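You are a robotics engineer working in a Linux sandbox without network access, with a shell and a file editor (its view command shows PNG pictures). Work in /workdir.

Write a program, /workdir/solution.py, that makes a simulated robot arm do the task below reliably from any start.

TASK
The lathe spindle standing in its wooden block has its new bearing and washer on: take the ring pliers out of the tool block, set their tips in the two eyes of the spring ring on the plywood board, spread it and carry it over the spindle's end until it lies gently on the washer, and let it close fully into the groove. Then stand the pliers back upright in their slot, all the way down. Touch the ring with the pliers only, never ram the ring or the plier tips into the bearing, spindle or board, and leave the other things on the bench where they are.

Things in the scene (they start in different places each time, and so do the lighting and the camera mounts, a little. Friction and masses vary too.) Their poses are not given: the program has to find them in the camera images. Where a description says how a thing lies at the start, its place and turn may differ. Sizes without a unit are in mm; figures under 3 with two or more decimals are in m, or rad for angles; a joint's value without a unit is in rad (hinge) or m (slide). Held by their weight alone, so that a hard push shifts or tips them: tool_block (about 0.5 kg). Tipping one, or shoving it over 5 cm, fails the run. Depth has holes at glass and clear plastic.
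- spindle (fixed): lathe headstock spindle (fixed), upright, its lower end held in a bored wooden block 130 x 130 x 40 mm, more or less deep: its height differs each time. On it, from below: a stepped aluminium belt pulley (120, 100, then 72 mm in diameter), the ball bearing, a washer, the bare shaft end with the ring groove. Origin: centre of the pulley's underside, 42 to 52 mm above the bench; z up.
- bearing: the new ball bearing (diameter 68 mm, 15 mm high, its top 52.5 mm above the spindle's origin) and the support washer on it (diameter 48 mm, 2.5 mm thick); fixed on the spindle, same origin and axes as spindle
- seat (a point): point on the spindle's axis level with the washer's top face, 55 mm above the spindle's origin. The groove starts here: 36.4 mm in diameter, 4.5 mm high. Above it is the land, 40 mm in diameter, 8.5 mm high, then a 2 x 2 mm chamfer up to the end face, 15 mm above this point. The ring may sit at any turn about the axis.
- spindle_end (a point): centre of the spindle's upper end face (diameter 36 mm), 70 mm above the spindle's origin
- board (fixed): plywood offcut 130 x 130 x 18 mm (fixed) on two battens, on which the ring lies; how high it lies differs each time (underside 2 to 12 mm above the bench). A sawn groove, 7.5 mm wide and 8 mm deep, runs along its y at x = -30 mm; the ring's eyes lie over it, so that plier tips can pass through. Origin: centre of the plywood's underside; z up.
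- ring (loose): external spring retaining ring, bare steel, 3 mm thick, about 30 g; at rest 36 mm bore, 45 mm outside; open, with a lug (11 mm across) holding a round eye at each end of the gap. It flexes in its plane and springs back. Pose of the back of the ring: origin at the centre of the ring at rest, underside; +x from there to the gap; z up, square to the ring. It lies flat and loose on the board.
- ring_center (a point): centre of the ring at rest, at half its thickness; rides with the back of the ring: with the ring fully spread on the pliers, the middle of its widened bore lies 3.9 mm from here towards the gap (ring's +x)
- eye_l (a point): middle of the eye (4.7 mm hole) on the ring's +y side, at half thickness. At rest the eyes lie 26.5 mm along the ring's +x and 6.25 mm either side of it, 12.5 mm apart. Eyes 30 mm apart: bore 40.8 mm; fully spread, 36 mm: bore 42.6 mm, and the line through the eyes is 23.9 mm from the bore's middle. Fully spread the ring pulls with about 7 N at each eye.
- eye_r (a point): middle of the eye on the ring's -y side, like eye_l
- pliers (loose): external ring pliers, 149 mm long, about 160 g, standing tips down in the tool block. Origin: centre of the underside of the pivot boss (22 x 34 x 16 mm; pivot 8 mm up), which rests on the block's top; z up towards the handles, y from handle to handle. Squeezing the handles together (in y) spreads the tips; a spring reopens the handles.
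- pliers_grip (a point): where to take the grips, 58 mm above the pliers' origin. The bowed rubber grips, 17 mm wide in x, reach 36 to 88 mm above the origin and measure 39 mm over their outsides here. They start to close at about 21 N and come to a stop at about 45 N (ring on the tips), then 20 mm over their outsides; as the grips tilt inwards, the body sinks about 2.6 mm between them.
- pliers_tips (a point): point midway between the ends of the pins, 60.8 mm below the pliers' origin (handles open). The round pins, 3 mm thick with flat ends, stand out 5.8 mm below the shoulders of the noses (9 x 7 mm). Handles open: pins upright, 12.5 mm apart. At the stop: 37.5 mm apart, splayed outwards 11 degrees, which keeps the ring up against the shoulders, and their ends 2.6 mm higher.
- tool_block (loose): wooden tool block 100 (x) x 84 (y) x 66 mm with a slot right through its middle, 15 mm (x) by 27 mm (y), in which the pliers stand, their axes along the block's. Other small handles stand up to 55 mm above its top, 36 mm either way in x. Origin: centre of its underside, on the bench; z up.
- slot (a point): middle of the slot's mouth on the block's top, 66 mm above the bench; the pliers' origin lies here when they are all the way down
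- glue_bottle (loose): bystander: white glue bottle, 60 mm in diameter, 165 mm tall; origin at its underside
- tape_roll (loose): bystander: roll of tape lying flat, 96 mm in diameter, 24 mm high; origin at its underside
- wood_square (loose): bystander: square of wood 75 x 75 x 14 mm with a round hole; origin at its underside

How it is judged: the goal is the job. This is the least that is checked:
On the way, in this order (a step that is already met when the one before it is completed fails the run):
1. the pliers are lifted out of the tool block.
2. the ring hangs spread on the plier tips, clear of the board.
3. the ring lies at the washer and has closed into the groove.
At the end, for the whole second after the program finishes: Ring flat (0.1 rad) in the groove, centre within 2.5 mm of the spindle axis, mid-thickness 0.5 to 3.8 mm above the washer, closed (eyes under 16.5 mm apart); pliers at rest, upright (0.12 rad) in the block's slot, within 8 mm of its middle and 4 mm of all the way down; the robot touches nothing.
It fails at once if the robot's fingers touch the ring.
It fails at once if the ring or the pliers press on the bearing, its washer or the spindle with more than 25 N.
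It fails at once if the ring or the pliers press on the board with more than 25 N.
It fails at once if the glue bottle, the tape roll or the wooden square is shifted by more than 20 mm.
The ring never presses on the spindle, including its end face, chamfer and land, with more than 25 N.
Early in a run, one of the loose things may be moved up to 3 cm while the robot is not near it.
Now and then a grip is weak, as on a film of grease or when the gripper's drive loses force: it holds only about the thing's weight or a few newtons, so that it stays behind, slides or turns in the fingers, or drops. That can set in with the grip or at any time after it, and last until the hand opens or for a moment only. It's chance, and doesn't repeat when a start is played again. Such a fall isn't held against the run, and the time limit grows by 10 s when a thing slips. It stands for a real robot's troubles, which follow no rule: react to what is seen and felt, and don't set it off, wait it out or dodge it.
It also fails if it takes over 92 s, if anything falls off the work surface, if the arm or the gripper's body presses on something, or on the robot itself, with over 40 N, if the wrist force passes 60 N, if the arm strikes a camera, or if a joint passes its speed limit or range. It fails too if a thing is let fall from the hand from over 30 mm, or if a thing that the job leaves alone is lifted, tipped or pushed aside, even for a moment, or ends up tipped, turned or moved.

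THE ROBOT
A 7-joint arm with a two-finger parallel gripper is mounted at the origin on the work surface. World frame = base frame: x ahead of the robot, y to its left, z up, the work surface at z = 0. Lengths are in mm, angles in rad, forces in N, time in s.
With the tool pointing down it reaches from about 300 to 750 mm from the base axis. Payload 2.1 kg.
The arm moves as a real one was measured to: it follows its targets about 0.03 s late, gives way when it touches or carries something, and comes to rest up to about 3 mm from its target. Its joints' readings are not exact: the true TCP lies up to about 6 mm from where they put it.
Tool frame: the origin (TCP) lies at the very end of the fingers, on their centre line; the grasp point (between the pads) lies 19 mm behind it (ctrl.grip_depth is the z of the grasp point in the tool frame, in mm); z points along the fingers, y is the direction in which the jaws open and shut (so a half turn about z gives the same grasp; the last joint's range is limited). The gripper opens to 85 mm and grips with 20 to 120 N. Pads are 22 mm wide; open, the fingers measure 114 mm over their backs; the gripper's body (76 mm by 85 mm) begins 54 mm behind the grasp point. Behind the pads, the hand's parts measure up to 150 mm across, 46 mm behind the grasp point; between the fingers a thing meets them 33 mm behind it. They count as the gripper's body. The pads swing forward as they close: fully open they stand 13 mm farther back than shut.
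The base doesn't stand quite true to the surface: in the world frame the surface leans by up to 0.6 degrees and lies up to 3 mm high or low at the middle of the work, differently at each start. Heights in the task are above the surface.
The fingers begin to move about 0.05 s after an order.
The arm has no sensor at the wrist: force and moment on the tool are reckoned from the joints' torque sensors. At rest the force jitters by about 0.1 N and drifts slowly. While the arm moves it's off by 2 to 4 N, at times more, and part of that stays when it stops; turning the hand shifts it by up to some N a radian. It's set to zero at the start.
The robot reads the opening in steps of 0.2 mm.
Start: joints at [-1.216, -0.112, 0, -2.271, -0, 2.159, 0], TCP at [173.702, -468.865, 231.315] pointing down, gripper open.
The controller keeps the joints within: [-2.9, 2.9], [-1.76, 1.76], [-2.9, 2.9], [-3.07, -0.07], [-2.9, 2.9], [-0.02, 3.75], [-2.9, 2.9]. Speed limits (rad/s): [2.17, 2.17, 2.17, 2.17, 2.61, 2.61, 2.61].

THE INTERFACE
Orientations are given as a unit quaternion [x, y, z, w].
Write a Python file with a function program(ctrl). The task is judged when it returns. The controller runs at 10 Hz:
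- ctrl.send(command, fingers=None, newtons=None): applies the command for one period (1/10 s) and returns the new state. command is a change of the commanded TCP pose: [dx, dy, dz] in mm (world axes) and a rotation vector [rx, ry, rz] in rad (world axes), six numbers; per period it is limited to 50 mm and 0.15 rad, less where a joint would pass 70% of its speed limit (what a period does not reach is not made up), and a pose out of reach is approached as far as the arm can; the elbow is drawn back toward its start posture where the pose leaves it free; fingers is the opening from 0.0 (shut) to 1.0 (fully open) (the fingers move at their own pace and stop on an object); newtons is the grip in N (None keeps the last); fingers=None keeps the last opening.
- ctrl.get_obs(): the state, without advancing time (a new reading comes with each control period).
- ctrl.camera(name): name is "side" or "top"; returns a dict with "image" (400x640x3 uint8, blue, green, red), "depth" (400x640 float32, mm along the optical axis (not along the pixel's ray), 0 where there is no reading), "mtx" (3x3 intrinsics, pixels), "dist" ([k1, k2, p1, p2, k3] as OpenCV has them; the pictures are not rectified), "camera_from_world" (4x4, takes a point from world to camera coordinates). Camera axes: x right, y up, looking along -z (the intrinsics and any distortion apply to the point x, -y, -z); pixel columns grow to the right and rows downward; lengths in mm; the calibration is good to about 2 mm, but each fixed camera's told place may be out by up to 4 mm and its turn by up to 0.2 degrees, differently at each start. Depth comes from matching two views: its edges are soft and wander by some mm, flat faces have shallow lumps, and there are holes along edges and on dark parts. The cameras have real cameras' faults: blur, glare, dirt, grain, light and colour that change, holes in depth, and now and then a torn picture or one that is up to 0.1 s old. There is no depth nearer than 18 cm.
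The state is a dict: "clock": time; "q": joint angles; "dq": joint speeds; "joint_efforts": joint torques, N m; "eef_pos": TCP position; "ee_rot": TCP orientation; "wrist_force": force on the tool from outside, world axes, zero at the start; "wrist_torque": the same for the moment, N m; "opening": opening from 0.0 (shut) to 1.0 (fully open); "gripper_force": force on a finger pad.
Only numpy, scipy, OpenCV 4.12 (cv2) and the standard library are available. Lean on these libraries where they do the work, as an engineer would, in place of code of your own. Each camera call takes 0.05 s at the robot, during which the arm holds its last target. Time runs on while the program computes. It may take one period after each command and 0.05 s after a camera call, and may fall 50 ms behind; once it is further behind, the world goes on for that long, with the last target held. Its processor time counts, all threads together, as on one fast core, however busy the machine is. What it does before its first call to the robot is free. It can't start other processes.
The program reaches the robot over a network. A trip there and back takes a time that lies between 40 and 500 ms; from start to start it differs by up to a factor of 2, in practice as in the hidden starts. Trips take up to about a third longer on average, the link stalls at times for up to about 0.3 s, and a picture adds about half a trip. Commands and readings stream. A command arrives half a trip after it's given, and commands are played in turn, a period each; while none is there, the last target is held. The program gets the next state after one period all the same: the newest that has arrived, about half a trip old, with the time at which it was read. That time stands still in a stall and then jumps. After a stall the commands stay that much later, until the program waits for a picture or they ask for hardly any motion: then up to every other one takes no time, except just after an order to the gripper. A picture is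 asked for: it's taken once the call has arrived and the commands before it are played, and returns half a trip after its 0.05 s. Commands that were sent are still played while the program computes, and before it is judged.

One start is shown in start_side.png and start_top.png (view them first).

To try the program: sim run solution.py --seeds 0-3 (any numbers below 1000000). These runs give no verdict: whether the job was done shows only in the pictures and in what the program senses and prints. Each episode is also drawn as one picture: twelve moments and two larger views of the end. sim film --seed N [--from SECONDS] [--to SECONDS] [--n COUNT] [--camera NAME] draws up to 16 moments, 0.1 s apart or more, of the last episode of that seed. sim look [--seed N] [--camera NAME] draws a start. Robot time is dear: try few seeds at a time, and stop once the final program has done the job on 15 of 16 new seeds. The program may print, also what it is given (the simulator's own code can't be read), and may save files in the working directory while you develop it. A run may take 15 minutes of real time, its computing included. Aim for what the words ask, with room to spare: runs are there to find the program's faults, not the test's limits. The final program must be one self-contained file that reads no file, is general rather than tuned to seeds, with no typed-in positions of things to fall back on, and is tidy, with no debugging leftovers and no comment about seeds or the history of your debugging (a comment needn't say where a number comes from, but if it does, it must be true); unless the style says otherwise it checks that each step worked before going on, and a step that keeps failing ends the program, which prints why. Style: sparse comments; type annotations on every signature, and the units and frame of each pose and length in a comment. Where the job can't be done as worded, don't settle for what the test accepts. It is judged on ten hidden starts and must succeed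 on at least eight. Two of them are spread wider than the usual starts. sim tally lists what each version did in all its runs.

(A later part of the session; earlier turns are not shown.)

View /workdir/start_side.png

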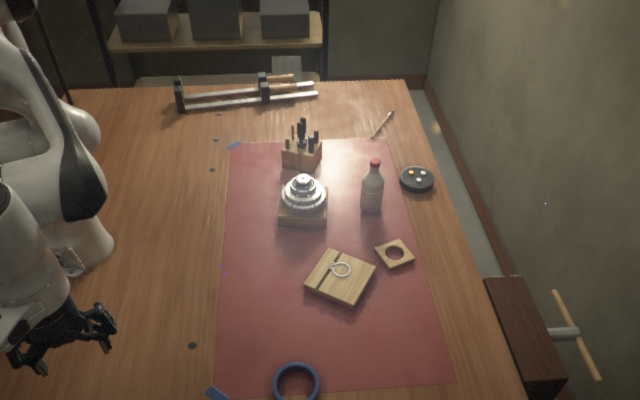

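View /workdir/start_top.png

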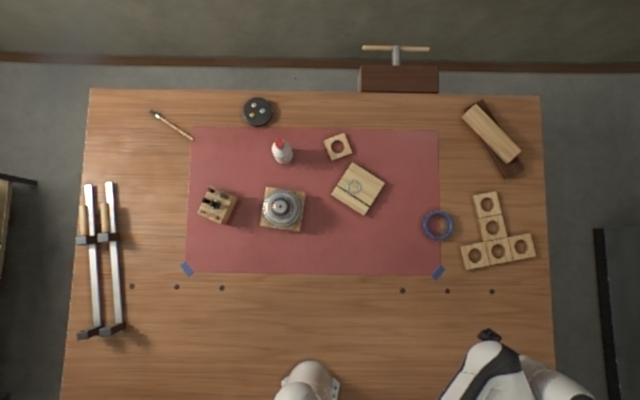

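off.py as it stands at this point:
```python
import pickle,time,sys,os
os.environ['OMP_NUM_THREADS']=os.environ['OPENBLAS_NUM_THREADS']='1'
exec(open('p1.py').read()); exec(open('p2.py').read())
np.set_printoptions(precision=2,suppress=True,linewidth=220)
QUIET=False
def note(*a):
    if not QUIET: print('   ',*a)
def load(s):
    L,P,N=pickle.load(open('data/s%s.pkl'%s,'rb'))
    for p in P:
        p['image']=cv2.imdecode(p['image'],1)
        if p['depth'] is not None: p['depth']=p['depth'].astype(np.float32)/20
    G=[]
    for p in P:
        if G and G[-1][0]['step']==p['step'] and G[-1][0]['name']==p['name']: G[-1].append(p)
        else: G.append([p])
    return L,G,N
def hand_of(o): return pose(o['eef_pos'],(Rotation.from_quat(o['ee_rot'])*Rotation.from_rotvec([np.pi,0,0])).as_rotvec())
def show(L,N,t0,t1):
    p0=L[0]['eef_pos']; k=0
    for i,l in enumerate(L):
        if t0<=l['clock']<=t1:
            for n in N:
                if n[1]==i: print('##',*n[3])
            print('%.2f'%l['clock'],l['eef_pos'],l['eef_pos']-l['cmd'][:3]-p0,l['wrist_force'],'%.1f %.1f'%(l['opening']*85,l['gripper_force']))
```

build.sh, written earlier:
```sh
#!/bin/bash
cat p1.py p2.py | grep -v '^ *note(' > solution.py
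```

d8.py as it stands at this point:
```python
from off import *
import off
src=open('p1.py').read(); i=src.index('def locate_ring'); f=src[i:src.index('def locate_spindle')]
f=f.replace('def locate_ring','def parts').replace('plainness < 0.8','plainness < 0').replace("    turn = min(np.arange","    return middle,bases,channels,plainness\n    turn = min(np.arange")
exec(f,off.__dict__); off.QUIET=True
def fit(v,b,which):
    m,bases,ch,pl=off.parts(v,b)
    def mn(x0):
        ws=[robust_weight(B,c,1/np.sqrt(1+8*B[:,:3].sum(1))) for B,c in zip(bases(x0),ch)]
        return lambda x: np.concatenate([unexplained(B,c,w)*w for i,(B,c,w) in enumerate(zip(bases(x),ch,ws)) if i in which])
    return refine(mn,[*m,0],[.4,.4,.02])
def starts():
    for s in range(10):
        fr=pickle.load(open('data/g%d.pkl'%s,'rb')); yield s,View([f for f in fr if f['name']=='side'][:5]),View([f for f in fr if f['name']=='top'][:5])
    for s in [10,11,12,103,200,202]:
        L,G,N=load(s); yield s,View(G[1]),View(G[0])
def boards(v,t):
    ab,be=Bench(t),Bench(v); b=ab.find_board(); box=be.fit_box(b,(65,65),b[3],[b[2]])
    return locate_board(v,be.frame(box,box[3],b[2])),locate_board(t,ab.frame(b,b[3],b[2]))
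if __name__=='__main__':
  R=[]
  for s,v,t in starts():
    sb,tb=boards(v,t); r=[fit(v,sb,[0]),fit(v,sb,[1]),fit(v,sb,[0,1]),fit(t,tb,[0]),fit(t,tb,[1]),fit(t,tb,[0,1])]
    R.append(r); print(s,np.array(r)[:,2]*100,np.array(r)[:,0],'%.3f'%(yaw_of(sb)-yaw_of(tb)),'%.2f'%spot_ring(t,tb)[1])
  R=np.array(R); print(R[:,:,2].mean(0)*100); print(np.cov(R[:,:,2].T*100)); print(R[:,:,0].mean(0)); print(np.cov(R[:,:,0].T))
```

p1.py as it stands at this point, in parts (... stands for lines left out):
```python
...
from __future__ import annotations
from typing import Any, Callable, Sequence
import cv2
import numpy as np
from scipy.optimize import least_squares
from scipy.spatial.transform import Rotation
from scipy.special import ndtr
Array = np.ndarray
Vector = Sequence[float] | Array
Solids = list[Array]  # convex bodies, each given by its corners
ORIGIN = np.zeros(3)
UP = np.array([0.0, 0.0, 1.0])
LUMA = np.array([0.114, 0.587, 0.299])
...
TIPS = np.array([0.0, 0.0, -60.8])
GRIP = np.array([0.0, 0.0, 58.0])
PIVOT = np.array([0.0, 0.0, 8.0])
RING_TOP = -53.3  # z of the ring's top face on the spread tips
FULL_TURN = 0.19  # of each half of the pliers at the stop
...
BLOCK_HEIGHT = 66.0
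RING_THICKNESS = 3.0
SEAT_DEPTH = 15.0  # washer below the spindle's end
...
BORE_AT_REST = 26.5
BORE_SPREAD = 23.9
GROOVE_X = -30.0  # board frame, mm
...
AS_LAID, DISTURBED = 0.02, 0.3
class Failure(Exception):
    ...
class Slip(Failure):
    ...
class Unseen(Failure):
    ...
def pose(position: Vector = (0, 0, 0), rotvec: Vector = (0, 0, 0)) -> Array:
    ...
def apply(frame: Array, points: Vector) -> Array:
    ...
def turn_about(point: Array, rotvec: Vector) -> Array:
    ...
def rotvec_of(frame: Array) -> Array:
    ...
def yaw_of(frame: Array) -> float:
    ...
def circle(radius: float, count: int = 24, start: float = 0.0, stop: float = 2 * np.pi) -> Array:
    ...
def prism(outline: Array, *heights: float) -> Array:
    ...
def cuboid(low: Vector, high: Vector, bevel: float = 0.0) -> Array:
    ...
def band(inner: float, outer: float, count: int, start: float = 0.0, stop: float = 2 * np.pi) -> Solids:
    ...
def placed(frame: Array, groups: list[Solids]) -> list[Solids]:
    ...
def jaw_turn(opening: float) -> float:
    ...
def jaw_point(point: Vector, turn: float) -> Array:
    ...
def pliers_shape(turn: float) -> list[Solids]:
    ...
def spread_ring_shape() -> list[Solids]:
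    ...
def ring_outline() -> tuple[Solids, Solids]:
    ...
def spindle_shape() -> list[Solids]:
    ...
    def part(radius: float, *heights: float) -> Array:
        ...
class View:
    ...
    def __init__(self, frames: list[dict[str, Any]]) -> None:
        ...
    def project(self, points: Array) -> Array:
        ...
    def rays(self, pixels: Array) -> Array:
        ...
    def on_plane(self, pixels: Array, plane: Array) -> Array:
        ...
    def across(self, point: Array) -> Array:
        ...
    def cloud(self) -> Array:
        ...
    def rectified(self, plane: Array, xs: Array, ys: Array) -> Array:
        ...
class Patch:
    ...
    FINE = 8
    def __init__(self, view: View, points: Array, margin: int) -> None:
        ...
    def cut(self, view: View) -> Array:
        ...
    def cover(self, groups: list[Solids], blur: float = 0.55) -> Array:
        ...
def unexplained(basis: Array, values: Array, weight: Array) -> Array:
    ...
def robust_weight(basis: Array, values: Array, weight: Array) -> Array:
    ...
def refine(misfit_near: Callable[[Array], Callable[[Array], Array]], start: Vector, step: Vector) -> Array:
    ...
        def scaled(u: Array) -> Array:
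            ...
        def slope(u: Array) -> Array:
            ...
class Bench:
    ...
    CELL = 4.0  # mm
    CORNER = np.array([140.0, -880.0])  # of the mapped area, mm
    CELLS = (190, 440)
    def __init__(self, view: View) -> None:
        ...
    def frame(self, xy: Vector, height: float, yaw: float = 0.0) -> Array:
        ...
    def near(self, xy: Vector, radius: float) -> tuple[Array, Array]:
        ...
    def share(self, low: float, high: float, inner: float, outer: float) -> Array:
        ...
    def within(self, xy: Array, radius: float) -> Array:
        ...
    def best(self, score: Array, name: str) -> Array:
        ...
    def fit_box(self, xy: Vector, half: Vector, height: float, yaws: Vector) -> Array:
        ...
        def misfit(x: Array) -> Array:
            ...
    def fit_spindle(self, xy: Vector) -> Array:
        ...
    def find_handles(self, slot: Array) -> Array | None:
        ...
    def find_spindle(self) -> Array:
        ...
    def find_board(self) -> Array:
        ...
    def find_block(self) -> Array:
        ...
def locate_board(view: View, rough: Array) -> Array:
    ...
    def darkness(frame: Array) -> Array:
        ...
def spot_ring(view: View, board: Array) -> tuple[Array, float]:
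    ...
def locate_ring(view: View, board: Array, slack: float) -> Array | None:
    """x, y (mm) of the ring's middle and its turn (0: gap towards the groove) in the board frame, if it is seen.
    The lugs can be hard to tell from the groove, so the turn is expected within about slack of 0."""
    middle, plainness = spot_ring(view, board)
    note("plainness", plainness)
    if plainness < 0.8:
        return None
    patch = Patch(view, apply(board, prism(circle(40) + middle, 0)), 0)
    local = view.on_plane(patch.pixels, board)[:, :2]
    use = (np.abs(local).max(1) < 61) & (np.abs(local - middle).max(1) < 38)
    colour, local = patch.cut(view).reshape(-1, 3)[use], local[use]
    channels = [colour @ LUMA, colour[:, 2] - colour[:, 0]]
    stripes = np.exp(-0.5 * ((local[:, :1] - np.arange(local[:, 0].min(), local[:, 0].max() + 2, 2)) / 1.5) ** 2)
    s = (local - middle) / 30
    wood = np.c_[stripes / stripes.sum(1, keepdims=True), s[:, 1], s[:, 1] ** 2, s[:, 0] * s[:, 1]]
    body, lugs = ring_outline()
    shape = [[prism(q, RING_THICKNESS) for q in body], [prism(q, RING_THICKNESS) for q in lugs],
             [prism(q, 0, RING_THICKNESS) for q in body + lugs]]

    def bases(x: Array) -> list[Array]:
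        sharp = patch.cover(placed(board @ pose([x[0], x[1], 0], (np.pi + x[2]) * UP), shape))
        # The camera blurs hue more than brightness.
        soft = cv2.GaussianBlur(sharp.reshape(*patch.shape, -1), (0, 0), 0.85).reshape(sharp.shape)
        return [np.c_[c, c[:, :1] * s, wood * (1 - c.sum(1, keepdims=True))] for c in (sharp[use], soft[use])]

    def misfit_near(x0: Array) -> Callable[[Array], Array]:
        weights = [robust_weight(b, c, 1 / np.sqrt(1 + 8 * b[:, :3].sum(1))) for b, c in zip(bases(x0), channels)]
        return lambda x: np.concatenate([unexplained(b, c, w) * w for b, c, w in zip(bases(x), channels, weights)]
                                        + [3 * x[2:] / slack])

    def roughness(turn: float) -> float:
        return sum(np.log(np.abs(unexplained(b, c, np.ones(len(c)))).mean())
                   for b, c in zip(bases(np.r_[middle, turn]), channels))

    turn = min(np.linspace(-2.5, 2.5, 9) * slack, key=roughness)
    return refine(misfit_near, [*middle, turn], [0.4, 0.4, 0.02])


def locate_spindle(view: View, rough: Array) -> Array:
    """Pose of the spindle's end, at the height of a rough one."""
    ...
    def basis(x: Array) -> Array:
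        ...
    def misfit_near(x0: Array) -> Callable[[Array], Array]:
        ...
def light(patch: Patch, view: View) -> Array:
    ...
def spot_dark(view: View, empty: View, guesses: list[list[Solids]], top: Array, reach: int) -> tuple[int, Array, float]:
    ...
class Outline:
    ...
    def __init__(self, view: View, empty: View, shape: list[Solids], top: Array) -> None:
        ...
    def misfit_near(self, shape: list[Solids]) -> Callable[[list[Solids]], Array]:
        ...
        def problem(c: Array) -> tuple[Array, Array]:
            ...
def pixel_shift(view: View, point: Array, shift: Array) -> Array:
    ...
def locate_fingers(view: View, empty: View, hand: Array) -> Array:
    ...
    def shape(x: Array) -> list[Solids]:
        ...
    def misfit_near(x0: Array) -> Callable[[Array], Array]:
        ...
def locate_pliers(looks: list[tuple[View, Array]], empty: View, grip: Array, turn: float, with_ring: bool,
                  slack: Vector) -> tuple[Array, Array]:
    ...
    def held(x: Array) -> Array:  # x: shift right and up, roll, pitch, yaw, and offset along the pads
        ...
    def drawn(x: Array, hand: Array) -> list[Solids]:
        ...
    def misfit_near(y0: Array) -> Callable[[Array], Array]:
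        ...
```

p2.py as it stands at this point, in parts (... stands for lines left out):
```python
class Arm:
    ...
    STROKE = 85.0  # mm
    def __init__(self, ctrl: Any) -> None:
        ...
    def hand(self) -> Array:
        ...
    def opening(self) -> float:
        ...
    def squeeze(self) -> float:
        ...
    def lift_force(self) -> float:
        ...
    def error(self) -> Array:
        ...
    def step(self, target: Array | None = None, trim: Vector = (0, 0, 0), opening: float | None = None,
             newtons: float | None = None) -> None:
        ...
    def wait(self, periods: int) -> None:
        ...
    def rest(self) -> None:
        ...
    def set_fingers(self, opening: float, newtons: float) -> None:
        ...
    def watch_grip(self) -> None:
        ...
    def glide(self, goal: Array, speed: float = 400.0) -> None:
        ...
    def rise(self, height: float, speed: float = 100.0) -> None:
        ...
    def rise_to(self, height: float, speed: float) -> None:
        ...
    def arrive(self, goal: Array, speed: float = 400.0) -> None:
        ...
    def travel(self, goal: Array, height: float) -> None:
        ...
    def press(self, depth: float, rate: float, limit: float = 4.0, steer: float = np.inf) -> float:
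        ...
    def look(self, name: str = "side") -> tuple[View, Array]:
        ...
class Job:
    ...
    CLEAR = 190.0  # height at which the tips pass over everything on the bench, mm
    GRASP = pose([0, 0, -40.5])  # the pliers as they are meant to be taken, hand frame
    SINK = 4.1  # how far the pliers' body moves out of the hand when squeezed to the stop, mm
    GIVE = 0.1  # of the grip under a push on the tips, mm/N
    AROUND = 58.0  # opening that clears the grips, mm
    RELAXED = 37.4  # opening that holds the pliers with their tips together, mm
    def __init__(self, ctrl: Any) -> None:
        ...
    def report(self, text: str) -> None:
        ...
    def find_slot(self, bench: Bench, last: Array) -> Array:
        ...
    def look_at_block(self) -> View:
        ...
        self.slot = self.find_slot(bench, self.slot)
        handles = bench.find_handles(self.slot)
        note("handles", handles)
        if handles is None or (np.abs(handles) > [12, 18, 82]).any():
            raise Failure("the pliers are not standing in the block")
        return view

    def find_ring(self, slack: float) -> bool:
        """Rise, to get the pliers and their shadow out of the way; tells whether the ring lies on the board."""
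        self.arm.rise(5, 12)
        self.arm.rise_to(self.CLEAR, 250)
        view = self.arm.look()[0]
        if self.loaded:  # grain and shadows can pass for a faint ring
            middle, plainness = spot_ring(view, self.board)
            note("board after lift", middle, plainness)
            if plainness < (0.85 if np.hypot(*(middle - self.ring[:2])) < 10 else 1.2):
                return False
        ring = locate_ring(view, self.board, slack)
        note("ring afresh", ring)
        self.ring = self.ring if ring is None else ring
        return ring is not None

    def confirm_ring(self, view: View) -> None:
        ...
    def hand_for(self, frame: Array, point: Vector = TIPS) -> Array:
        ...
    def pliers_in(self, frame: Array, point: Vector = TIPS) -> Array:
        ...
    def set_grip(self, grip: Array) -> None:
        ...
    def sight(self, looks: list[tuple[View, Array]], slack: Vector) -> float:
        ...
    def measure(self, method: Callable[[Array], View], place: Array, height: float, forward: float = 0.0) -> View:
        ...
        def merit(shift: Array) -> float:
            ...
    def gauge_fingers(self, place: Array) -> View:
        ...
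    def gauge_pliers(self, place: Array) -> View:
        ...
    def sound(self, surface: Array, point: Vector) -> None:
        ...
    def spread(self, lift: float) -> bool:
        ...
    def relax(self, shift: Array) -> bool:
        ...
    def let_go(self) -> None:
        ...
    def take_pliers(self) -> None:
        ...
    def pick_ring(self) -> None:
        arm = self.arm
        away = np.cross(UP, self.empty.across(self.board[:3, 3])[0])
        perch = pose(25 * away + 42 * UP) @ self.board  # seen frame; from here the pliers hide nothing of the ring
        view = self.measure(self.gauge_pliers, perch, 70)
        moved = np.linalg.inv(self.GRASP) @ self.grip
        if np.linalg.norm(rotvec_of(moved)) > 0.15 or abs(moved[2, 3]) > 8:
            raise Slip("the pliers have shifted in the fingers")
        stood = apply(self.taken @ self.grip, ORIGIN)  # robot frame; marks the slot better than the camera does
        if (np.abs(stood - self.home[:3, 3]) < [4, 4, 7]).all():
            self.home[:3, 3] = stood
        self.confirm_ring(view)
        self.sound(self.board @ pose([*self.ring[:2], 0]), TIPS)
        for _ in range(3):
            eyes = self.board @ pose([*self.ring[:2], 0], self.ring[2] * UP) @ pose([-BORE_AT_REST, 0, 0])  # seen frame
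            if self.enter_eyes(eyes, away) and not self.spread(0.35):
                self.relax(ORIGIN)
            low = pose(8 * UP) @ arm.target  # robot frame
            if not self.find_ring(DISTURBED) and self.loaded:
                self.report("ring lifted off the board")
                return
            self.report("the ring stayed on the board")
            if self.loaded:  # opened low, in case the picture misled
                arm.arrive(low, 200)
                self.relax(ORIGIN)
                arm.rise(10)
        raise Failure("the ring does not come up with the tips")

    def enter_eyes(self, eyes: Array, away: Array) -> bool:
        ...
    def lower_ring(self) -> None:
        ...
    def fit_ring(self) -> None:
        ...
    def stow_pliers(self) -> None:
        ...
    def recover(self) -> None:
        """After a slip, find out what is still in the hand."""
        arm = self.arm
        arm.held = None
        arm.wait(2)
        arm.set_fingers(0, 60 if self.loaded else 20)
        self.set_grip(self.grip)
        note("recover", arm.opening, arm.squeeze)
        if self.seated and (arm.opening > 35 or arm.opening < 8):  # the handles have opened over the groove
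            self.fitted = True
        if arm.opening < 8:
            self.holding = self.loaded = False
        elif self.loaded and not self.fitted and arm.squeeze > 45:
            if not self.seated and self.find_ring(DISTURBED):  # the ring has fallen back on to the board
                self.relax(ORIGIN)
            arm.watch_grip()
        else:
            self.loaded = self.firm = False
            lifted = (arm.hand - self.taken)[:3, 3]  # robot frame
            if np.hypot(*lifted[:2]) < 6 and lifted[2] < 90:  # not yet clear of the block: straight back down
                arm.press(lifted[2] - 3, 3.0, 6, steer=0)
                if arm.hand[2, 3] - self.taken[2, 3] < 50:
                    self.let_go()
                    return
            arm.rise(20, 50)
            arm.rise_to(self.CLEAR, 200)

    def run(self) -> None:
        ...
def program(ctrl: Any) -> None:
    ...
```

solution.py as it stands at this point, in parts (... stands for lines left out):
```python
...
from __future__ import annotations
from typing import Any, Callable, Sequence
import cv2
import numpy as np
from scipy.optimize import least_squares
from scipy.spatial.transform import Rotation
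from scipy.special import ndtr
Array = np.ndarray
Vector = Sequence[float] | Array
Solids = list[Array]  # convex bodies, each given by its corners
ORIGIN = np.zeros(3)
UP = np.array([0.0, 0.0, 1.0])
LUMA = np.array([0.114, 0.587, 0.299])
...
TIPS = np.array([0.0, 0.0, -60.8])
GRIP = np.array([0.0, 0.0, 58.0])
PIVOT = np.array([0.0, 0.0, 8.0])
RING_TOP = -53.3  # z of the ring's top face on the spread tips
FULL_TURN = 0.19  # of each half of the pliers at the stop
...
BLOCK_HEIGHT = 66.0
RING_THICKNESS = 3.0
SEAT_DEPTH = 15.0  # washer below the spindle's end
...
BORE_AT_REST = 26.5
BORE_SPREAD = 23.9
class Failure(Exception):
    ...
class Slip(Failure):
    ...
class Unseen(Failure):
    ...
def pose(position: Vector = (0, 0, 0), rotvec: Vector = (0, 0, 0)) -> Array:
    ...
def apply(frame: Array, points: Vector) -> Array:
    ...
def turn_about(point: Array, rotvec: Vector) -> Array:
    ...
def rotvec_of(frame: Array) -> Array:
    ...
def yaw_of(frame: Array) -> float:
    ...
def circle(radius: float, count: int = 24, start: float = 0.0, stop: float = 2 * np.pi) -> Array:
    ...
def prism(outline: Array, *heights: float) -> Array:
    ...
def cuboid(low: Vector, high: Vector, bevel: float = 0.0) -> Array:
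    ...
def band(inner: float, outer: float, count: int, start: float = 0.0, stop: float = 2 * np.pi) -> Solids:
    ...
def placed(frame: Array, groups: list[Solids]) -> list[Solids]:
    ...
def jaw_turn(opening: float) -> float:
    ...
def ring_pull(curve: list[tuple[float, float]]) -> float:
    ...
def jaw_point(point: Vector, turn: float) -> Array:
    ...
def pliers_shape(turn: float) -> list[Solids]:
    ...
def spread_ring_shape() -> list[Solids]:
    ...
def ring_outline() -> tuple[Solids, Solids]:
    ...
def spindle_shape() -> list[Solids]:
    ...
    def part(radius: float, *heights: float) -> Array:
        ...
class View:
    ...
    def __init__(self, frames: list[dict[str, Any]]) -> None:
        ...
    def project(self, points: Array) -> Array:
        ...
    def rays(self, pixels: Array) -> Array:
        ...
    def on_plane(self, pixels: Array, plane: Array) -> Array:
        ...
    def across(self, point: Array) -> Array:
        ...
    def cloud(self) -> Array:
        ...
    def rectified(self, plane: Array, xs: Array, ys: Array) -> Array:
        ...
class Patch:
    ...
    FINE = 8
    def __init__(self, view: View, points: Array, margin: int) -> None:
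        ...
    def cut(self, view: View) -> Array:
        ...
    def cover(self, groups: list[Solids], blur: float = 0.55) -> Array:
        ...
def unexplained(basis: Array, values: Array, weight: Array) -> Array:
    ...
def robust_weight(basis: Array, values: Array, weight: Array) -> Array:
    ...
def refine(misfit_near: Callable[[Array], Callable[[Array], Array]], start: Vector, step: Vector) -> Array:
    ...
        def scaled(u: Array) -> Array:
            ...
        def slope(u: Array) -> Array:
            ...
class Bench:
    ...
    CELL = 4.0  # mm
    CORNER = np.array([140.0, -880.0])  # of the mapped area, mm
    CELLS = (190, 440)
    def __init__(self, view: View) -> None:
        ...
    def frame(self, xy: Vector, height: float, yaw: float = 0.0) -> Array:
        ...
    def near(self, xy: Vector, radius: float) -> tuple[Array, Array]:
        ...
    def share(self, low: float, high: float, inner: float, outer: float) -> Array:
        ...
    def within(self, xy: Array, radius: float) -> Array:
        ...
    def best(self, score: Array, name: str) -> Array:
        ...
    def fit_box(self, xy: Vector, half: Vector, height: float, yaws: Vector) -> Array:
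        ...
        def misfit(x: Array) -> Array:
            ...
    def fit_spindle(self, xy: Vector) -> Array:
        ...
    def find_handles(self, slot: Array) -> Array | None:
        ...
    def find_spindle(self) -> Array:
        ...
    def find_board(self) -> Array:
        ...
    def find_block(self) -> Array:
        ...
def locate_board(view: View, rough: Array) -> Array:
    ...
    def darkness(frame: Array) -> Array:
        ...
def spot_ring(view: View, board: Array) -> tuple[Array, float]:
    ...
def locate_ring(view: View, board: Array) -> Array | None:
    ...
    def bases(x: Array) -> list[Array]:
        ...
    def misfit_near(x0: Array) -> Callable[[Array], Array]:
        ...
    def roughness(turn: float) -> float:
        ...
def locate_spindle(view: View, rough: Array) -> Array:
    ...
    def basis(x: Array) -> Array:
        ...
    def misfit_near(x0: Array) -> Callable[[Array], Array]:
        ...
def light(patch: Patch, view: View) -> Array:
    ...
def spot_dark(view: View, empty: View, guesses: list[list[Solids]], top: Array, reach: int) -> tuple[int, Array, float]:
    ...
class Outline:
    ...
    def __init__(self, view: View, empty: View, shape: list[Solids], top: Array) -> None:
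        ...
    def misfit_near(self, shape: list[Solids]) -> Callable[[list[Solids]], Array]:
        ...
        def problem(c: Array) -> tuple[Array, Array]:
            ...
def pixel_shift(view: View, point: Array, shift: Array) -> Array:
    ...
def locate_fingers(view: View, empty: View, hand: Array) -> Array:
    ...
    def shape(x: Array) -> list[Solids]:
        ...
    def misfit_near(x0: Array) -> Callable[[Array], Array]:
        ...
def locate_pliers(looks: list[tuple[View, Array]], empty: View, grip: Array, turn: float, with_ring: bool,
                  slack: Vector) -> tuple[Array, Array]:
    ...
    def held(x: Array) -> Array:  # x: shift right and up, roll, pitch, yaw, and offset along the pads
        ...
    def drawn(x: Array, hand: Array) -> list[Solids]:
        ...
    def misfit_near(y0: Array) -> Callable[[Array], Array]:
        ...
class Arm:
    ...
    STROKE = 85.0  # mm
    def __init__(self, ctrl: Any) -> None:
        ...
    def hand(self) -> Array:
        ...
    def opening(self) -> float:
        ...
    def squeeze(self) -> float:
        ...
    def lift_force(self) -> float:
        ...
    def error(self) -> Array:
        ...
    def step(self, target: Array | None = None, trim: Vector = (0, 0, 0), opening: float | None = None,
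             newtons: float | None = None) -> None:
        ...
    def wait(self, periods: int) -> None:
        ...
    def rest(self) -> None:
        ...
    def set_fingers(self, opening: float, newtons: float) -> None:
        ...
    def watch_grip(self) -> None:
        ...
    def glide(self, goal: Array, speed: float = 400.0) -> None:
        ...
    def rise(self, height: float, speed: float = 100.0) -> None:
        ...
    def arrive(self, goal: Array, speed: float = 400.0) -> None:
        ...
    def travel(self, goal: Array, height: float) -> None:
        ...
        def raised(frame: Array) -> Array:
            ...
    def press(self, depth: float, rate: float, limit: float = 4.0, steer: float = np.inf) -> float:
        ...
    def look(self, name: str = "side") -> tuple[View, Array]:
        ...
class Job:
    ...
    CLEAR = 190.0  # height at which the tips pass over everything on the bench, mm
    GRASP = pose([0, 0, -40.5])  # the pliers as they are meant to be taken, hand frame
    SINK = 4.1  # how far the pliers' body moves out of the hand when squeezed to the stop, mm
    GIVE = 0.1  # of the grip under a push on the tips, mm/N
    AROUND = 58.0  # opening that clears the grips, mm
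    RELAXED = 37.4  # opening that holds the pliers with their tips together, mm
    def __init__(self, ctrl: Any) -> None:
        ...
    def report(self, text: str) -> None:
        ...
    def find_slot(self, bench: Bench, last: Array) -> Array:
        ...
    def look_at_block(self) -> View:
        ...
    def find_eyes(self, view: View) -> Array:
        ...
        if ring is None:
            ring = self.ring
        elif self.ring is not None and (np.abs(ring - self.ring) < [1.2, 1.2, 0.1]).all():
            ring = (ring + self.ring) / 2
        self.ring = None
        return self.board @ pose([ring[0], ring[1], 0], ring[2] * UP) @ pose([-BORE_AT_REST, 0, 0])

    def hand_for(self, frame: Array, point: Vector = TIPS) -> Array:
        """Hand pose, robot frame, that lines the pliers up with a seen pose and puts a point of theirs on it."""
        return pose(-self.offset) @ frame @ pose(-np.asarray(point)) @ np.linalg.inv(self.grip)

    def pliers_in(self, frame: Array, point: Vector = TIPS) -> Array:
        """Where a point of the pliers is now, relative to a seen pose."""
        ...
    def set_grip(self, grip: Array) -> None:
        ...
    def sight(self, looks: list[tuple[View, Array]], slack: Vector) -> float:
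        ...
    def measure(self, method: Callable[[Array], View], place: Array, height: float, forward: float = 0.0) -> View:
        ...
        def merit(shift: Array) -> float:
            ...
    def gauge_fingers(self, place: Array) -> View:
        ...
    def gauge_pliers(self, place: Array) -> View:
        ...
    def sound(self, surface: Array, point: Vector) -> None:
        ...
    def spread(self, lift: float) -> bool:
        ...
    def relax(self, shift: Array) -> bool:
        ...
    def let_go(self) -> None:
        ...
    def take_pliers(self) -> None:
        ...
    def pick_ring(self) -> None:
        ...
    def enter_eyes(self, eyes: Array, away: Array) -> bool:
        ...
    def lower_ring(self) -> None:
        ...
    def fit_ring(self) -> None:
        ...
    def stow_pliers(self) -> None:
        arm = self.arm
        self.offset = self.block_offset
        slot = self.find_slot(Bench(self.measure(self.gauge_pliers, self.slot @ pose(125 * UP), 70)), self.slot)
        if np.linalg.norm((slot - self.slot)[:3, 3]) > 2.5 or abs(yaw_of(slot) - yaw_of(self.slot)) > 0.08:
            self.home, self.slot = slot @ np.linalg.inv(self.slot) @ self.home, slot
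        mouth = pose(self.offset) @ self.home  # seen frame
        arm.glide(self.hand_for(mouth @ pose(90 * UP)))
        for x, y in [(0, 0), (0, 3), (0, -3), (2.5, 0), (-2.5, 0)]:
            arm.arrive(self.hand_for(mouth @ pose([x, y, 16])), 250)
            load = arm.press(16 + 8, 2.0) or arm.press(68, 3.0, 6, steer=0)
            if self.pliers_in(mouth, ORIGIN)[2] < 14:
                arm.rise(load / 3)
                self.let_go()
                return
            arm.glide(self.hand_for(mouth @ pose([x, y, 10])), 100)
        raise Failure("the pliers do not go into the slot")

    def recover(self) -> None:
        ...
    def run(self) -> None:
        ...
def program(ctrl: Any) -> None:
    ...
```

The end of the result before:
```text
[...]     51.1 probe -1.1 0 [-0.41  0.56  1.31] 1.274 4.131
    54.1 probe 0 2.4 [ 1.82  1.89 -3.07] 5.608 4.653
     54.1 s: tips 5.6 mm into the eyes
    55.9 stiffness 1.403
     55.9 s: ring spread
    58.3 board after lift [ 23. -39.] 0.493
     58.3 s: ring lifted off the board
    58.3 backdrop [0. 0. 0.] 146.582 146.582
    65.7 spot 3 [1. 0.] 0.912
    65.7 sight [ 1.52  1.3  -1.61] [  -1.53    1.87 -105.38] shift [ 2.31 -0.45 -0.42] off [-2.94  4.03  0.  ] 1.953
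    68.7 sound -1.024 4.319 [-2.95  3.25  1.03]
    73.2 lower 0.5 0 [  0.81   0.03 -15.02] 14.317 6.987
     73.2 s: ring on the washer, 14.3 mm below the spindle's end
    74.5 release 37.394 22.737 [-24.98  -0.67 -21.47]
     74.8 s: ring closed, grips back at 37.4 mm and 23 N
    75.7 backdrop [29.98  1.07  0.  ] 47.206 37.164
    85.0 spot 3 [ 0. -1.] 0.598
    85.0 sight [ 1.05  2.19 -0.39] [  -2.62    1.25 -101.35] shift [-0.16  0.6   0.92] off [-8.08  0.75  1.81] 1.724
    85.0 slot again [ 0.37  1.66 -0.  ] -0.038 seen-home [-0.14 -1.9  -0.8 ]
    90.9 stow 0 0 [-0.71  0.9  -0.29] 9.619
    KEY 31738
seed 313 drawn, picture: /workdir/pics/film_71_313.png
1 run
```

```bash
cd /workdir && cat > d10.py <<'EOF'
from d8 import *
def allstarts():
    yield from starts()
    for sd in range(300,332):
        fr=pickle.load(open('data/g%d.pkl'%sd,'rb')); yield sd,View(fr[3:6]),View(fr[:3])
out=[];out2=[];T=0
for s,v,t in allstarts():
    sb,tb=boards(v,t); out.append(locate_ring(v,sb,.3)[2]); out2.append(fit(v,sb,[0,1])[2])
print(np.sort(out)); print(np.sort(out2))
EOF
python3 d10.py
```

```text
Traceback (most recent call last):
  File "/workdir/d10.py", line 8, in <module>
    sb,tb=boards(v,t); out.append(locate_ring(v,sb,.3)[2]); out2.append(fit(v,sb,[0,1])[2])
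                                                                        ~~~^^^^^^^^^^^^
  File "/workdir/d8.py", line 7, in fit
    m,bases,ch,pl=off.parts(v,b)
                  ~~~~~~~~~^^^^^
TypeError: parts() missing 1 required positional argument: 'slack'
```

```bash
cd /workdir && sed -i 's/off.parts(v,b)/off.parts(v,b,.3)/' d8.py && python3 d10.py
```

```text
Traceback (most recent call last):
  File "/workdir/d10.py", line 8, in <module>
    sb,tb=boards(v,t); out.append(locate_ring(v,sb,.3)[2]); out2.append(fit(v,sb,[0,1])[2])
                                                                        ~~~^^^^^^^^^^^^
  File "/workdir/d8.py", line 7, in fit
    m,bases,ch,pl=off.parts(v,b,.3)
    ^^^^^^^^^^^^^
ValueError: not enough values to unpack (expected 4, got 3)
```

```bash
cd /workdir && sed -i 's/turn = min(np.arange/turn = min(np.linspace/g' d8.py && python3 d10.py
```

```text
[-0.06 -0.04 -0.04 -0.04 -0.03 -0.03 -0.03 -0.03 -0.03 -0.03 -0.03 -0.02 -0.02 -0.01 -0.01 -0.01 -0.01 -0.    0.    0.    0.    0.    0.01  0.01  0.01  0.01  0.01  0.01  0.01  0.02  0.02  0.02  0.02  0.02  0.02  0.02
  0.03  0.03  0.04  0.05  0.06  0.06  0.12  0.13  0.15  0.16  0.16  0.18]
[-0.08 -0.06 -0.05 -0.05 -0.03 -0.03 -0.03 -0.03 -0.03 -0.03 -0.02 -0.02 -0.01 -0.01 -0.01 -0.01 -0.01 -0.   -0.    0.    0.    0.    0.    0.01  0.01  0.01  0.01  0.01  0.01  0.01  0.01  0.01  0.02  0.02  0.02  0.02
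  0.02  0.03  0.03  0.03  0.04  0.05  0.06  0.06  0.07  0.07  0.1   0.15]
```

```bash
cd /workdir && python3 - <<'EOF'
def edit(fn,pairs):
    p=open(fn).read()
    for a,b in pairs:
        assert p.count(a)==1,(a,p.count(a))
        p=p.replace(a,b)
    open(fn,'w').write(p)
edit('p1.py',[("np.linspace(-2.5, 2.5, 9) * slack","np.linspace(-2.5, 2.5, 5) * slack")])
p=open('p2.py').read()
def between(a,b): i=p.index(a); return p[i:p.index(b,i)]
edit('p2.py',[
(between("    def find_ring","    def hand_for"),'''    def ring_unmoved(self, view: View) -> bool:
        """Whether the ring still lies as it was seen; if so, the view refines its pose."""
        ring = locate_ring(view, self.board, AS_LAID)
        note("ring again", ring)
        if ring is None or self.ring is None or (np.abs(ring - self.ring) > [1.5, 1.5, 0.05]).any():
            return False
        self.ring = (ring + self.ring) / 2
        return True

    def find_ring(self, doubt_turn: bool = False) -> bool:
        """Rise, to get the pliers and their shadow out of the way; tells whether the ring lies on the board."""
        self.arm.rise(5, 12)
        self.arm.rise_to(self.CLEAR, 250)
        view = self.arm.look()[0]
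        if self.loaded:  # grain and shadows can pass for a faint ring
            middle, plainness = spot_ring(view, self.board)
            note("board after lift", middle, plainness)
            if plainness < (0.85 if np.hypot(*(middle - self.ring[:2])) < 10 else 1.2):
                return False
        if not doubt_turn and self.ring_unmoved(view):
            return True
        ring = locate_ring(view, self.board, DISTURBED)
        note("ring afresh", ring)
        self.ring = self.ring if ring is None else ring
        return ring is not None

'''),
('''        self.confirm_ring(view)
''','''        if not (self.ring_unmoved(view) or self.find_ring()) and self.ring is None:
            raise Failure("the ring is not on the board")
'''),
('''            eyes = self.board @ pose([*self.ring[:2], 0], self.ring[2] * UP) @ pose([-BORE_AT_REST, 0, 0])  # seen frame
            if self.enter_eyes(eyes, away) and not self.spread(0.35):
''','''            ring = self.board @ pose([*self.ring[:2], 0], self.ring[2] * UP)  # seen frame, x away from the gap
            entered = self.enter_eyes(ring @ pose([-BORE_AT_REST, 0, 0]), away)
            if entered and not self.spread(0.35):
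'''),
("if not self.find_ring(DISTURBED) and self.loaded:","if not self.find_ring(doubt_turn=not entered) and self.loaded:"),
("self.find_ring(DISTURBED):","self.find_ring():"),
('''        slot = self.find_slot(Bench(self.measure(self.gauge_pliers, self.slot @ pose(125 * UP), 70)), self.slot)
''','''        try:
            view = self.measure(self.gauge_pliers, self.slot @ pose(125 * UP), 70)
        except Unseen:
            if not self.firm:
                raise
            view = arm.look()[0]  # the grip has felt the same since it was last measured
        slot = self.find_slot(Bench(view), self.slot)
'''),
])
EOF
python3 d10.py | head -2; python3 - <<'EOF'
import os,sys; os.chdir('/workdir'); sys.path.insert(0,'.')
from off import *
import off; off.QUIET=True
for sd in [10,313]:
    L,G,N=load(sd); side=[g for g in G if g[0]['name']=='side']; top=[g for g in G if g[0]['name']=='top']
    class A:
        def __init__(s,c): s.hand=np.eye(4); s.state={'clock':0}
        def look(s,n='side'): return View((side if n=='side' else top)[0]),None
    off.Arm=A; j=Job(None)
    print([locate_ring(View(g),j.board,DISTURBED) for g in side[3:8]])
EOF
./build.sh; awk 'length>120{print FNR": "$0}' solution.py; sed -n '/^class Job/,$p' solution.py
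```

```text
[-0.06 -0.04 -0.04 -0.04 -0.03 -0.03 -0.03 -0.03 -0.03 -0.03 -0.03 -0.02 -0.02 -0.01 -0.01 -0.01 -0.01 -0.    0.    0.    0.    0.    0.01  0.01  0.01  0.01  0.01  0.01  0.01  0.02  0.02  0.02  0.02  0.02  0.02  0.02
  0.02  0.03  0.03  0.03  0.03  0.04  0.05  0.05  0.06  0.08  0.08  0.12]
[array([ -3.68, -19.35,  -0.02]), array([ -3.63, -19.4 ,  -0.04]), array([13.07, -5.12,  0.12]), array([13.11, -5.2 ,  0.1 ]), None]
[array([-4.15, 15.36,  0.01]), array([-4.21, 15.45,  0.01]), array([-4.2 , 15.34,  0.  ]), array([-4.14, 15.56,  0.01]), array([-4.25, 15.17,  0.02])]
class Job:
    """The steps of the task. Lengths are in mm; poses passed to the methods are in the seen frame."""
    CLEAR = 190.0  # height at which the tips pass over everything on the bench, mm
    GRASP = pose([0, 0, -40.5])  # the pliers as they are meant to be taken, hand frame
    SINK = 4.1  # how far the pliers' body moves out of the hand when squeezed to the stop, mm
    GIVE = 0.1  # of the grip under a push on the tips, mm/N
    AROUND = 58.0  # opening that clears the grips, mm
    RELAXED = 37.4  # opening that holds the pliers with their tips together, mm

    def __init__(self, ctrl: Any) -> None:
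        self.arm = Arm(ctrl)
        top, self.empty = self.arm.look("top")[0], self.arm.look()[0]
        above, self.bench = Bench(top), Bench(self.empty)
        spindle, board, block = above.find_spindle(), above.find_board(), above.find_block()
        slot_from_above = above.frame(block, BLOCK_HEIGHT, block[2])  # top camera's seen frame
        box = self.bench.fit_box(board, (65, 65), board[3], [board[2]])
        # Poses in the seen frame: the spindle's end, the board's top and the slot's mouth.
        self.end = locate_spindle(self.empty, self.bench.frame(self.bench.fit_spindle(spindle), spindle[2]))
        self.board = locate_board(self.empty, self.bench.frame(box, box[3], board[2]))
        self.slot = self.find_slot(self.bench, slot_from_above)
        self.ring = locate_ring(self.empty, self.board, AS_LAID)  # board frame
        if self.ring is None:
            self.ring = locate_ring(top, locate_board(top, above.frame(board, board[3], board[2])), AS_LAID)
        # Seen frame minus robot frame, mm: near the hand and at the block. At first, halfway between the cameras.
        self.offset = self.block_offset = (self.slot - slot_from_above)[:3, 3] / 2
        self.home = pose(-self.offset) @ self.slot  # the slot's mouth, robot frame
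        self.taken = self.arm.hand  # the hand when it last closed on the pliers, robot frame
        self.grip = self.GRASP  # the pliers, hand frame
        self.turn = 0.0  # of the jaws, when the grip was last updated
        self.holding = False  # the pliers are in the hand
        self.firm = False  # and their grip can be relied on
        self.loaded = False  # the ring is spread on the tips
        self.seated = False  # it has been lowered on to the washer
        self.fitted = False  # it has closed into the groove

    def report(self, text: str) -> None:
        print(f"{self.arm.state['clock']:5.1f} s: {text}")

    # ---- where things are

    def find_slot(self, bench: Bench, last: Array) -> Array:
        """Pose of the slot, seen frame, up to some cm from where it last was."""
        xy = bench.best(bench.share(58, 75, 0, 42) * bench.within(last[:2, 3], 50), "tool block")
        box = bench.fit_box(xy, (50, 42), BLOCK_HEIGHT, yaw_of(last) + np.arange(-0.5, 0.6, 0.1))
        smear = 1.2 * self.empty.across(last[:3, 3])[2]  # depth draws the block out along the line of sight
        return self.bench.frame(box[:2] - smear[:2], BLOCK_HEIGHT, box[2])

    def look_at_block(self) -> View:
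        """Update the slot's pose, and check that the pliers stand in it."""
        view = self.arm.look()[0]
        bench = Bench(view)
        self.slot = self.find_slot(bench, self.slot)
        handles = bench.find_handles(self.slot)
        if handles is None or (np.abs(handles) > [12, 18, 82]).any():
            raise Failure("the pliers are not standing in the block")
        return view

    def ring_unmoved(self, view: View) -> bool:
        """Whether the ring still lies as it was seen; if so, the view refines its pose."""
        ring = locate_ring(view, self.board, AS_LAID)
        if ring is None or self.ring is None or (np.abs(ring - self.ring) > [1.5, 1.5, 0.05]).any():
            return False
        self.ring = (ring + self.ring) / 2
        return True

    def find_ring(self, doubt_turn: bool = False) -> bool:
        """Rise, to get the pliers and their shadow out of the way; tells whether the ring lies on the board."""
        self.arm.rise(5, 12)
        self.arm.rise_to(self.CLEAR, 250)
        view = self.arm.look()[0]
        if self.loaded:  # grain and shadows can pass for a faint ring
            middle, plainness = spot_ring(view, self.board)
            if plainness < (0.85 if np.hypot(*(middle - self.ring[:2])) < 10 else 1.2):
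                return False
        if not doubt_turn and self.ring_unmoved(view):
            return True
        ring = locate_ring(view, self.board, DISTURBED)
        self.ring = self.ring if ring is None else ring
        return ring is not None

    def hand_for(self, frame: Array, point: Vector = TIPS) -> Array:
        """Hand pose, robot frame, that lines the pliers up with a seen pose and puts a point of theirs on it."""
        return pose(-self.offset) @ frame @ pose(-np.asarray(point)) @ np.linalg.inv(self.grip)

    def pliers_in(self, frame: Array, point: Vector = TIPS) -> Array:
        """Where a point of the pliers is now, relative to a seen pose."""
        return apply(np.linalg.inv(frame) @ pose(self.offset) @ self.arm.hand @ self.grip, point)

    def set_grip(self, grip: Array) -> None:
        """Take a pose of the pliers in the hand frame, allowing for any squeezing since the last one."""
        turn = jaw_turn(self.arm.opening)
        self.grip, self.turn = grip @ pose(self.SINK * (self.turn - turn) / FULL_TURN * UP), turn
        self.arm.point = apply(self.grip, TIPS)

    def sight(self, looks: list[tuple[View, Array]], slack: Vector) -> float:
        """Correct the offset and the grip from pictures; gives how far the tips were from where they were expected."""
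        shift, grip = locate_pliers([(view, pose(self.offset) @ hand) for view, hand in looks], self.empty, self.grip,
                                    self.turn, self.loaded, slack)
        hand = looks[-1][1]
        surprise = np.linalg.norm(shift + apply(hand @ grip, TIPS) - apply(hand @ self.grip, TIPS))
        up = self.empty.across(apply(hand @ grip, TIPS))[1]
        if abs(shift @ up) > 8:  # more than the camera can be out, so the pliers have slid
            grip, shift = grip @ pose(shift @ up / up[2] * UP), shift - (shift @ up) * up
        self.offset = self.offset + shift
        self.set_grip(grip)
        return float(surprise)

    def measure(self, method: Callable[[Array], View], place: Array, height: float, forward: float = 0.0) -> View:
        """Apply a method beside a place, or up to forward nearer the camera, where something dark of that height
        shows against a light backdrop. If nothing shows there, another spot is tried."""
        right = self.empty.across(place[:3, 3])[0]
        facing = pose(place[:3, 3])
        facing[:3, :3] = np.c_[right, UP, np.cross(right, UP)]
        tall = self.bench.points[self.bench.points[:, 2] > place[2, 3] - 20] - place[:3, 3]

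        def merit(shift: Array) -> float:
            grey = self.empty.rectified(pose(shift) @ facing, np.arange(-22, 23, 2), np.arange(-6, height, 2)) @ LUMA
            obstacles = np.sum(np.hypot(*(tall - shift)[:, :2].T) < 80)
            return min(np.percentile(grey, 20), 200) * (1 - np.linalg.norm(shift) / 250) - obstacles

        shifts = [facing[:3, :3] @ [x, 0, z] for x in range(-45, 46, 15) for z in np.arange(0, forward + 1, 30)]
        shifts.sort(key=merit, reverse=True)
        try:
            return method(pose(shifts[0]) @ place)
        except Unseen as unseen:
            self.report(f"{unseen}; trying another spot")
            return method(pose(next(s for s in shifts if np.linalg.norm(s - shifts[0]) > 25)) @ place)

    def gauge_fingers(self, place: Array) -> View:
        """Bring the shut fingers to a seen pose over the block, and correct the offset from them."""
        arm = self.arm
        arm.travel(pose(-self.offset) @ place, self.CLEAR)
        if arm.opening > 1:
            arm.set_fingers(0, 20)
        view = self.look_at_block()
        self.offset = self.block_offset = self.offset + locate_fingers(view, self.empty, pose(self.offset) @ arm.hand)
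        return view

    def gauge_pliers(self, place: Array) -> View:
        """Bring the tips to a seen pose, and measure the pliers there from two sides."""
        wrist = np.arctan2(place[1, 3], place[0, 3]) - yaw_of(self.hand_for(place))
        self.arm.travel(self.hand_for(place @ pose(rotvec=(-1.3 if wrist < 0.9 else 1.3) * UP)), self.CLEAR)
        first = self.arm.look()
        self.arm.arrive(self.hand_for(place))
        second = self.arm.look()
        self.sight([first, second], [0.05, 0.1, 0.04])
        return second[0]

    def sound(self, surface: Array, point: Vector) -> None:
        """Touch a surface gently with a point of the pliers, since the camera leaves their distance open."""
        self.arm.glide(self.hand_for(surface @ pose(14 * UP), point), 150)
        load = self.arm.press(26, 1.0)
        if not load:
            raise Slip("the tips did not meet the surface")
        height = self.pliers_in(surface, point)[2] + self.GIVE * load
        along = self.empty.across(surface[:3, 3])[2]
        self.offset = self.offset - along * height / along[2]
        self.arm.rise(13)

    # ---- working the handles

    def spread(self, lift: float) -> bool:
        """Squeeze the handles to their stop, rising by lift mm per period; tells whether the ring resisted."""
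        arm = self.arm
        arm.held, start = None, arm.opening
        arm.step(opening=start - 0.6)
        curve = []
        for opening in np.r_[np.arange(start - 2.5, 14, -2.0), [14] * 3]:
            arm.step(pose(lift * (opening > 20) * UP) @ arm.target, opening=opening, newtons=60)
            curve.append((arm.opening, arm.squeeze))
        arm.set_fingers(14, 60)
        self.set_grip(self.grip)
        if not (15 < arm.opening < 20 and arm.squeeze > 45):
            raise Slip(f"squeezing ended at {arm.opening:.1f} mm and {arm.squeeze:.0f} N")
        # The pad force rises by about 1.1 N/mm with the pliers' spring alone, and 1.4 N/mm with the ring as well.
        curve = np.unique([point for point in curve if 20 < point[0] < 35], axis=0)
        self.loaded = len(curve) < 4 or -np.polyfit(*curve.T, 1)[0] > 1.22
        self.report("ring spread" if self.loaded else "no ring felt on the tips")
        arm.watch_grip()
        return self.loaded

    def relax(self, shift: Array) -> bool:
        """Let the handles open while the hand moves by shift (robot frame); tells whether they opened fully."""
        arm = self.arm
        arm.held = None
        openings = np.r_[np.linspace(19, self.RELAXED, 12), [self.RELAXED] * 12]
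        for count, opening in enumerate(openings):
            arm.step(pose(shift / 12 * (count < 12)) @ arm.target, opening=opening)
            if arm.squeeze < 14 or arm.opening > self.RELAXED - 0.3:
                break
        self.loaded = False
        followed = arm.squeeze >= 14 and arm.opening > self.RELAXED - 0.3
        arm.set_fingers(0, 20)
        self.set_grip(self.grip)
        arm.watch_grip()
        return followed

    def let_go(self) -> None:
        self.arm.set_fingers(self.AROUND, 20)
        self.holding = False
        self.arm.arrive(pose(110 * UP) @ self.arm.target, 250)

    # ---- the steps

    def take_pliers(self) -> None:
        arm = self.arm
        self.grip, self.turn, self.offset, arm.point = self.GRASP, 0.0, self.block_offset, ORIGIN
        arm.step(opening=0, newtons=20)
        self.measure(self.gauge_fingers, self.slot @ pose(150 * UP), 20)
        arm.step(opening=self.AROUND)
        arm.glide(self.hand_for(self.slot @ pose(85 * UP), ORIGIN), 200)
        arm.arrive(self.hand_for(self.slot @ pose(13 * UP), ORIGIN), 150)
        if arm.press(self.pliers_in(self.slot, ORIGIN)[2] - 1.5, 1.3, 9):
            raise Failure("the hand met something on its way down around the pliers")
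        arm.set_fingers(0, 20)
        self.holding, self.firm, self.taken, self.home = True, True, arm.hand, pose(-self.offset) @ self.slot
        self.set_grip(self.GRASP)
        if not (36 < arm.opening < 42 and arm.squeeze > 15):
            raise Slip(f"the grip is {arm.opening:.1f} mm and {arm.squeeze:.0f} N")
        arm.watch_grip()
        arm.rise_to(self.CLEAR, 180)
        self.report(f"pliers lifted out, grips {arm.opening:.1f} mm apart")

    def pick_ring(self) -> None:
        arm = self.arm
        away = np.cross(UP, self.empty.across(self.board[:3, 3])[0])
        perch = pose(25 * away + 42 * UP) @ self.board  # seen frame; from here the pliers hide nothing of the ring
        view = self.measure(self.gauge_pliers, perch, 70)
        moved = np.linalg.inv(self.GRASP) @ self.grip
        if np.linalg.norm(rotvec_of(moved)) > 0.15 or abs(moved[2, 3]) > 8:
            raise Slip("the pliers have shifted in the fingers")
        stood = apply(self.taken @ self.grip, ORIGIN)  # robot frame; marks the slot better than the camera does
        if (np.abs(stood - self.home[:3, 3]) < [4, 4, 7]).all():
            self.home[:3, 3] = stood
        if not (self.ring_unmoved(view) or self.find_ring()) and self.ring is None:
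            raise Failure("the ring is not on the board")
        self.sound(self.board @ pose([*self.ring[:2], 0]), TIPS)
        for _ in range(3):
            ring = self.board @ pose([*self.ring[:2], 0], self.ring[2] * UP)  # seen frame, x away from the gap
            entered = self.enter_eyes(ring @ pose([-BORE_AT_REST, 0, 0]), away)
            if entered and not self.spread(0.35):
                self.relax(ORIGIN)
            low = pose(8 * UP) @ arm.target  # robot frame
            if not self.find_ring(doubt_turn=not entered) and self.loaded:
                self.report("ring lifted off the board")
                return
            self.report("the ring stayed on the board")
            if self.loaded:  # opened low, in case the picture misled
                arm.arrive(low, 200)
                self.relax(ORIGIN)
                arm.rise(10)
        raise Failure("the ring does not come up with the tips")

    def enter_eyes(self, eyes: Array, away: Array) -> bool:
        """Lower the tips on to a pose midway between the eyes and, while they land on the lugs, around there:
        first along away, the level direction of sight, in which the camera is least sure."""
        arm, height = self.arm, 13.0
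        arm.arrive(self.hand_for(eyes @ pose([-13, 0, height])), 250)
        if self.sight([arm.look()], [0.003, 0.01, 0.005]) > 3:
            raise Slip("the pliers gave way in the fingers")
        for x, y in [(0, 0), (0, 1.2), (0, -1.2), (1.1, 0), (-1.1, 0), (0, 2.4), (0, -2.4)]:
            arm.glide(self.hand_for(pose(x * np.cross(away, UP) + y * away) @ eyes @ pose(height * UP)))
            load = arm.press(height + 6, 0.7)
            depth = RING_THICKNESS - self.pliers_in(eyes)[2] - self.GIVE * load
            if depth > RING_THICKNESS / 2:
                self.report(f"tips {depth:.1f} mm into the eyes")
                return load > 0
            arm.rise(7)
            height = 9.0
        return False

    def lower_ring(self) -> None:
        """Bring the ring down over the spindle's end until it lies on the washer."""
        arm = self.arm
        bore = np.array([BORE_SPREAD, 0, RING_TOP - RING_THICKNESS])  # middle of the ring's underside, pliers frame
        # The ring's back is held the least firmly, so it gets a little more of the clearance.
        for x, y in [(0.5, 0), (0.5, 2.5), (0.5, -2.5), (-2, 0), (3, 0)]:
            arm.glide(self.hand_for(self.end @ pose([x, y, 10]), bore))
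            load = arm.press(10 + SEAT_DEPTH + 4, 0.9, 6, steer=9)
            depth = -self.pliers_in(self.end, bore)[2] - self.GIVE * load
            if load and 5 < depth < SEAT_DEPTH - 1.8:  # rubbing on the land
                load += arm.press(SEAT_DEPTH, 0.6, 4, steer=0)
                depth = -self.pliers_in(self.end, bore)[2] - self.GIVE * load
            if not load:
                raise Slip("the ring did not meet the washer")
            if depth > SEAT_DEPTH - 1.8:
                self.seated = True
                self.report(f"ring on the washer, {depth:.1f} mm below the spindle's end")
                return
            arm.rise(max(depth, 0) + 10, 20)
        raise Failure("the ring does not go over the spindle")

    def fit_ring(self) -> None:
        arm = self.arm
        if not self.seated:
            self.measure(self.gauge_pliers, self.end @ pose([-BORE_SPREAD / 2, 0, 50]), 70, forward=90)
            self.sound(self.end @ pose([10, 0, 0]), jaw_point([0, 4.75, TIPS[2]], FULL_TURN))  # one pin's lowest edge
            self.lower_ring()
        for _ in range(3):
            arm.rise(1)
            # As the ring closes, its eyes move out from the axis. Caught on the land, it would hold the handles back.
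            if self.relax((BORE_SPREAD - BORE_AT_REST - 0.6) * self.end[:3, 0]):
                self.fitted = True
                self.report(f"ring closed, grips back at {arm.opening:.1f} mm and {arm.squeeze:.0f} N")
                arm.rise(12, 25)
                return
            self.spread(0.2)
            arm.press(4, 0.5, steer=0)
        raise Failure("the ring does not close into the groove")

    def stow_pliers(self) -> None:
        arm = self.arm
        self.offset = self.block_offset
        try:
            view = self.measure(self.gauge_pliers, self.slot @ pose(125 * UP), 70)
        except Unseen:
            if not self.firm:
                raise
            view = arm.look()[0]  # the grip has felt the same since it was last measured
        slot = self.find_slot(Bench(view), self.slot)
        if np.linalg.norm((slot - self.slot)[:3, 3]) > 2.5 or abs(yaw_of(slot) - yaw_of(self.slot)) > 0.08:
            self.home, self.slot = slot @ np.linalg.inv(self.slot) @ self.home, slot
        mouth = pose(self.offset) @ self.home  # seen frame
        arm.glide(self.hand_for(mouth @ pose(90 * UP)))
        for x, y in [(0, 0), (0, 3), (0, -3), (2.5, 0), (-2.5, 0)]:
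            arm.arrive(self.hand_for(mouth @ pose([x, y, 16])), 250)
            load = arm.press(16 + 8, 2.0) or arm.press(68, 3.0, 6, steer=0)
            if self.pliers_in(mouth, ORIGIN)[2] < 14:
                arm.rise(load / 3)
                self.let_go()
                return
            arm.glide(self.hand_for(mouth @ pose([x, y, 10])), 100)
        raise Failure("the pliers do not go into the slot")

    def recover(self) -> None:
        """After a slip, find out what is still in the hand."""
        arm = self.arm
        arm.held = None
        arm.wait(2)
        arm.set_fingers(0, 60 if self.loaded else 20)
        self.set_grip(self.grip)
        if self.seated and (arm.opening > 35 or arm.opening < 8):  # the handles have opened over the groove
            self.fitted = True
        if arm.opening < 8:
            self.holding = self.loaded = False
        elif self.loaded and not self.fitted and arm.squeeze > 45:
            if not self.seated and self.find_ring():  # the ring has fallen back on to the board
                self.relax(ORIGIN)
            arm.watch_grip()
        else:
            self.loaded = self.firm = False
            lifted = (arm.hand - self.taken)[:3, 3]  # robot frame
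            if np.hypot(*lifted[:2]) < 6 and lifted[2] < 90:  # not yet clear of the block: straight back down
                arm.press(lifted[2] - 3, 3.0, 6, steer=0)
                if arm.hand[2, 3] - self.taken[2, 3] < 50:
                    self.let_go()
                    return
            arm.rise(20, 50)
            arm.rise_to(self.CLEAR, 200)

    def run(self) -> None:
        for _ in range(4):
            try:
                if not self.fitted:
                    if self.holding and not self.firm:
                        self.stow_pliers()
                    if not self.holding:
                        self.take_pliers()
                    if not self.loaded:
                        self.pick_ring()
                    self.fit_ring()
                if self.holding:
                    self.stow_pliers()
                self.look_at_block()
                self.report("done: the pliers stand in the block")
                return
            except (Slip, Unseen) as trouble:
                self.report(f"trouble: {trouble}")
                self.recover()
        raise Failure("the pliers keep slipping or cannot be seen")


def program(ctrl: Any) -> None:
    try:
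        Job(ctrl).run()
    except Failure as failure:
        print(f"Stopped: {failure}")
```

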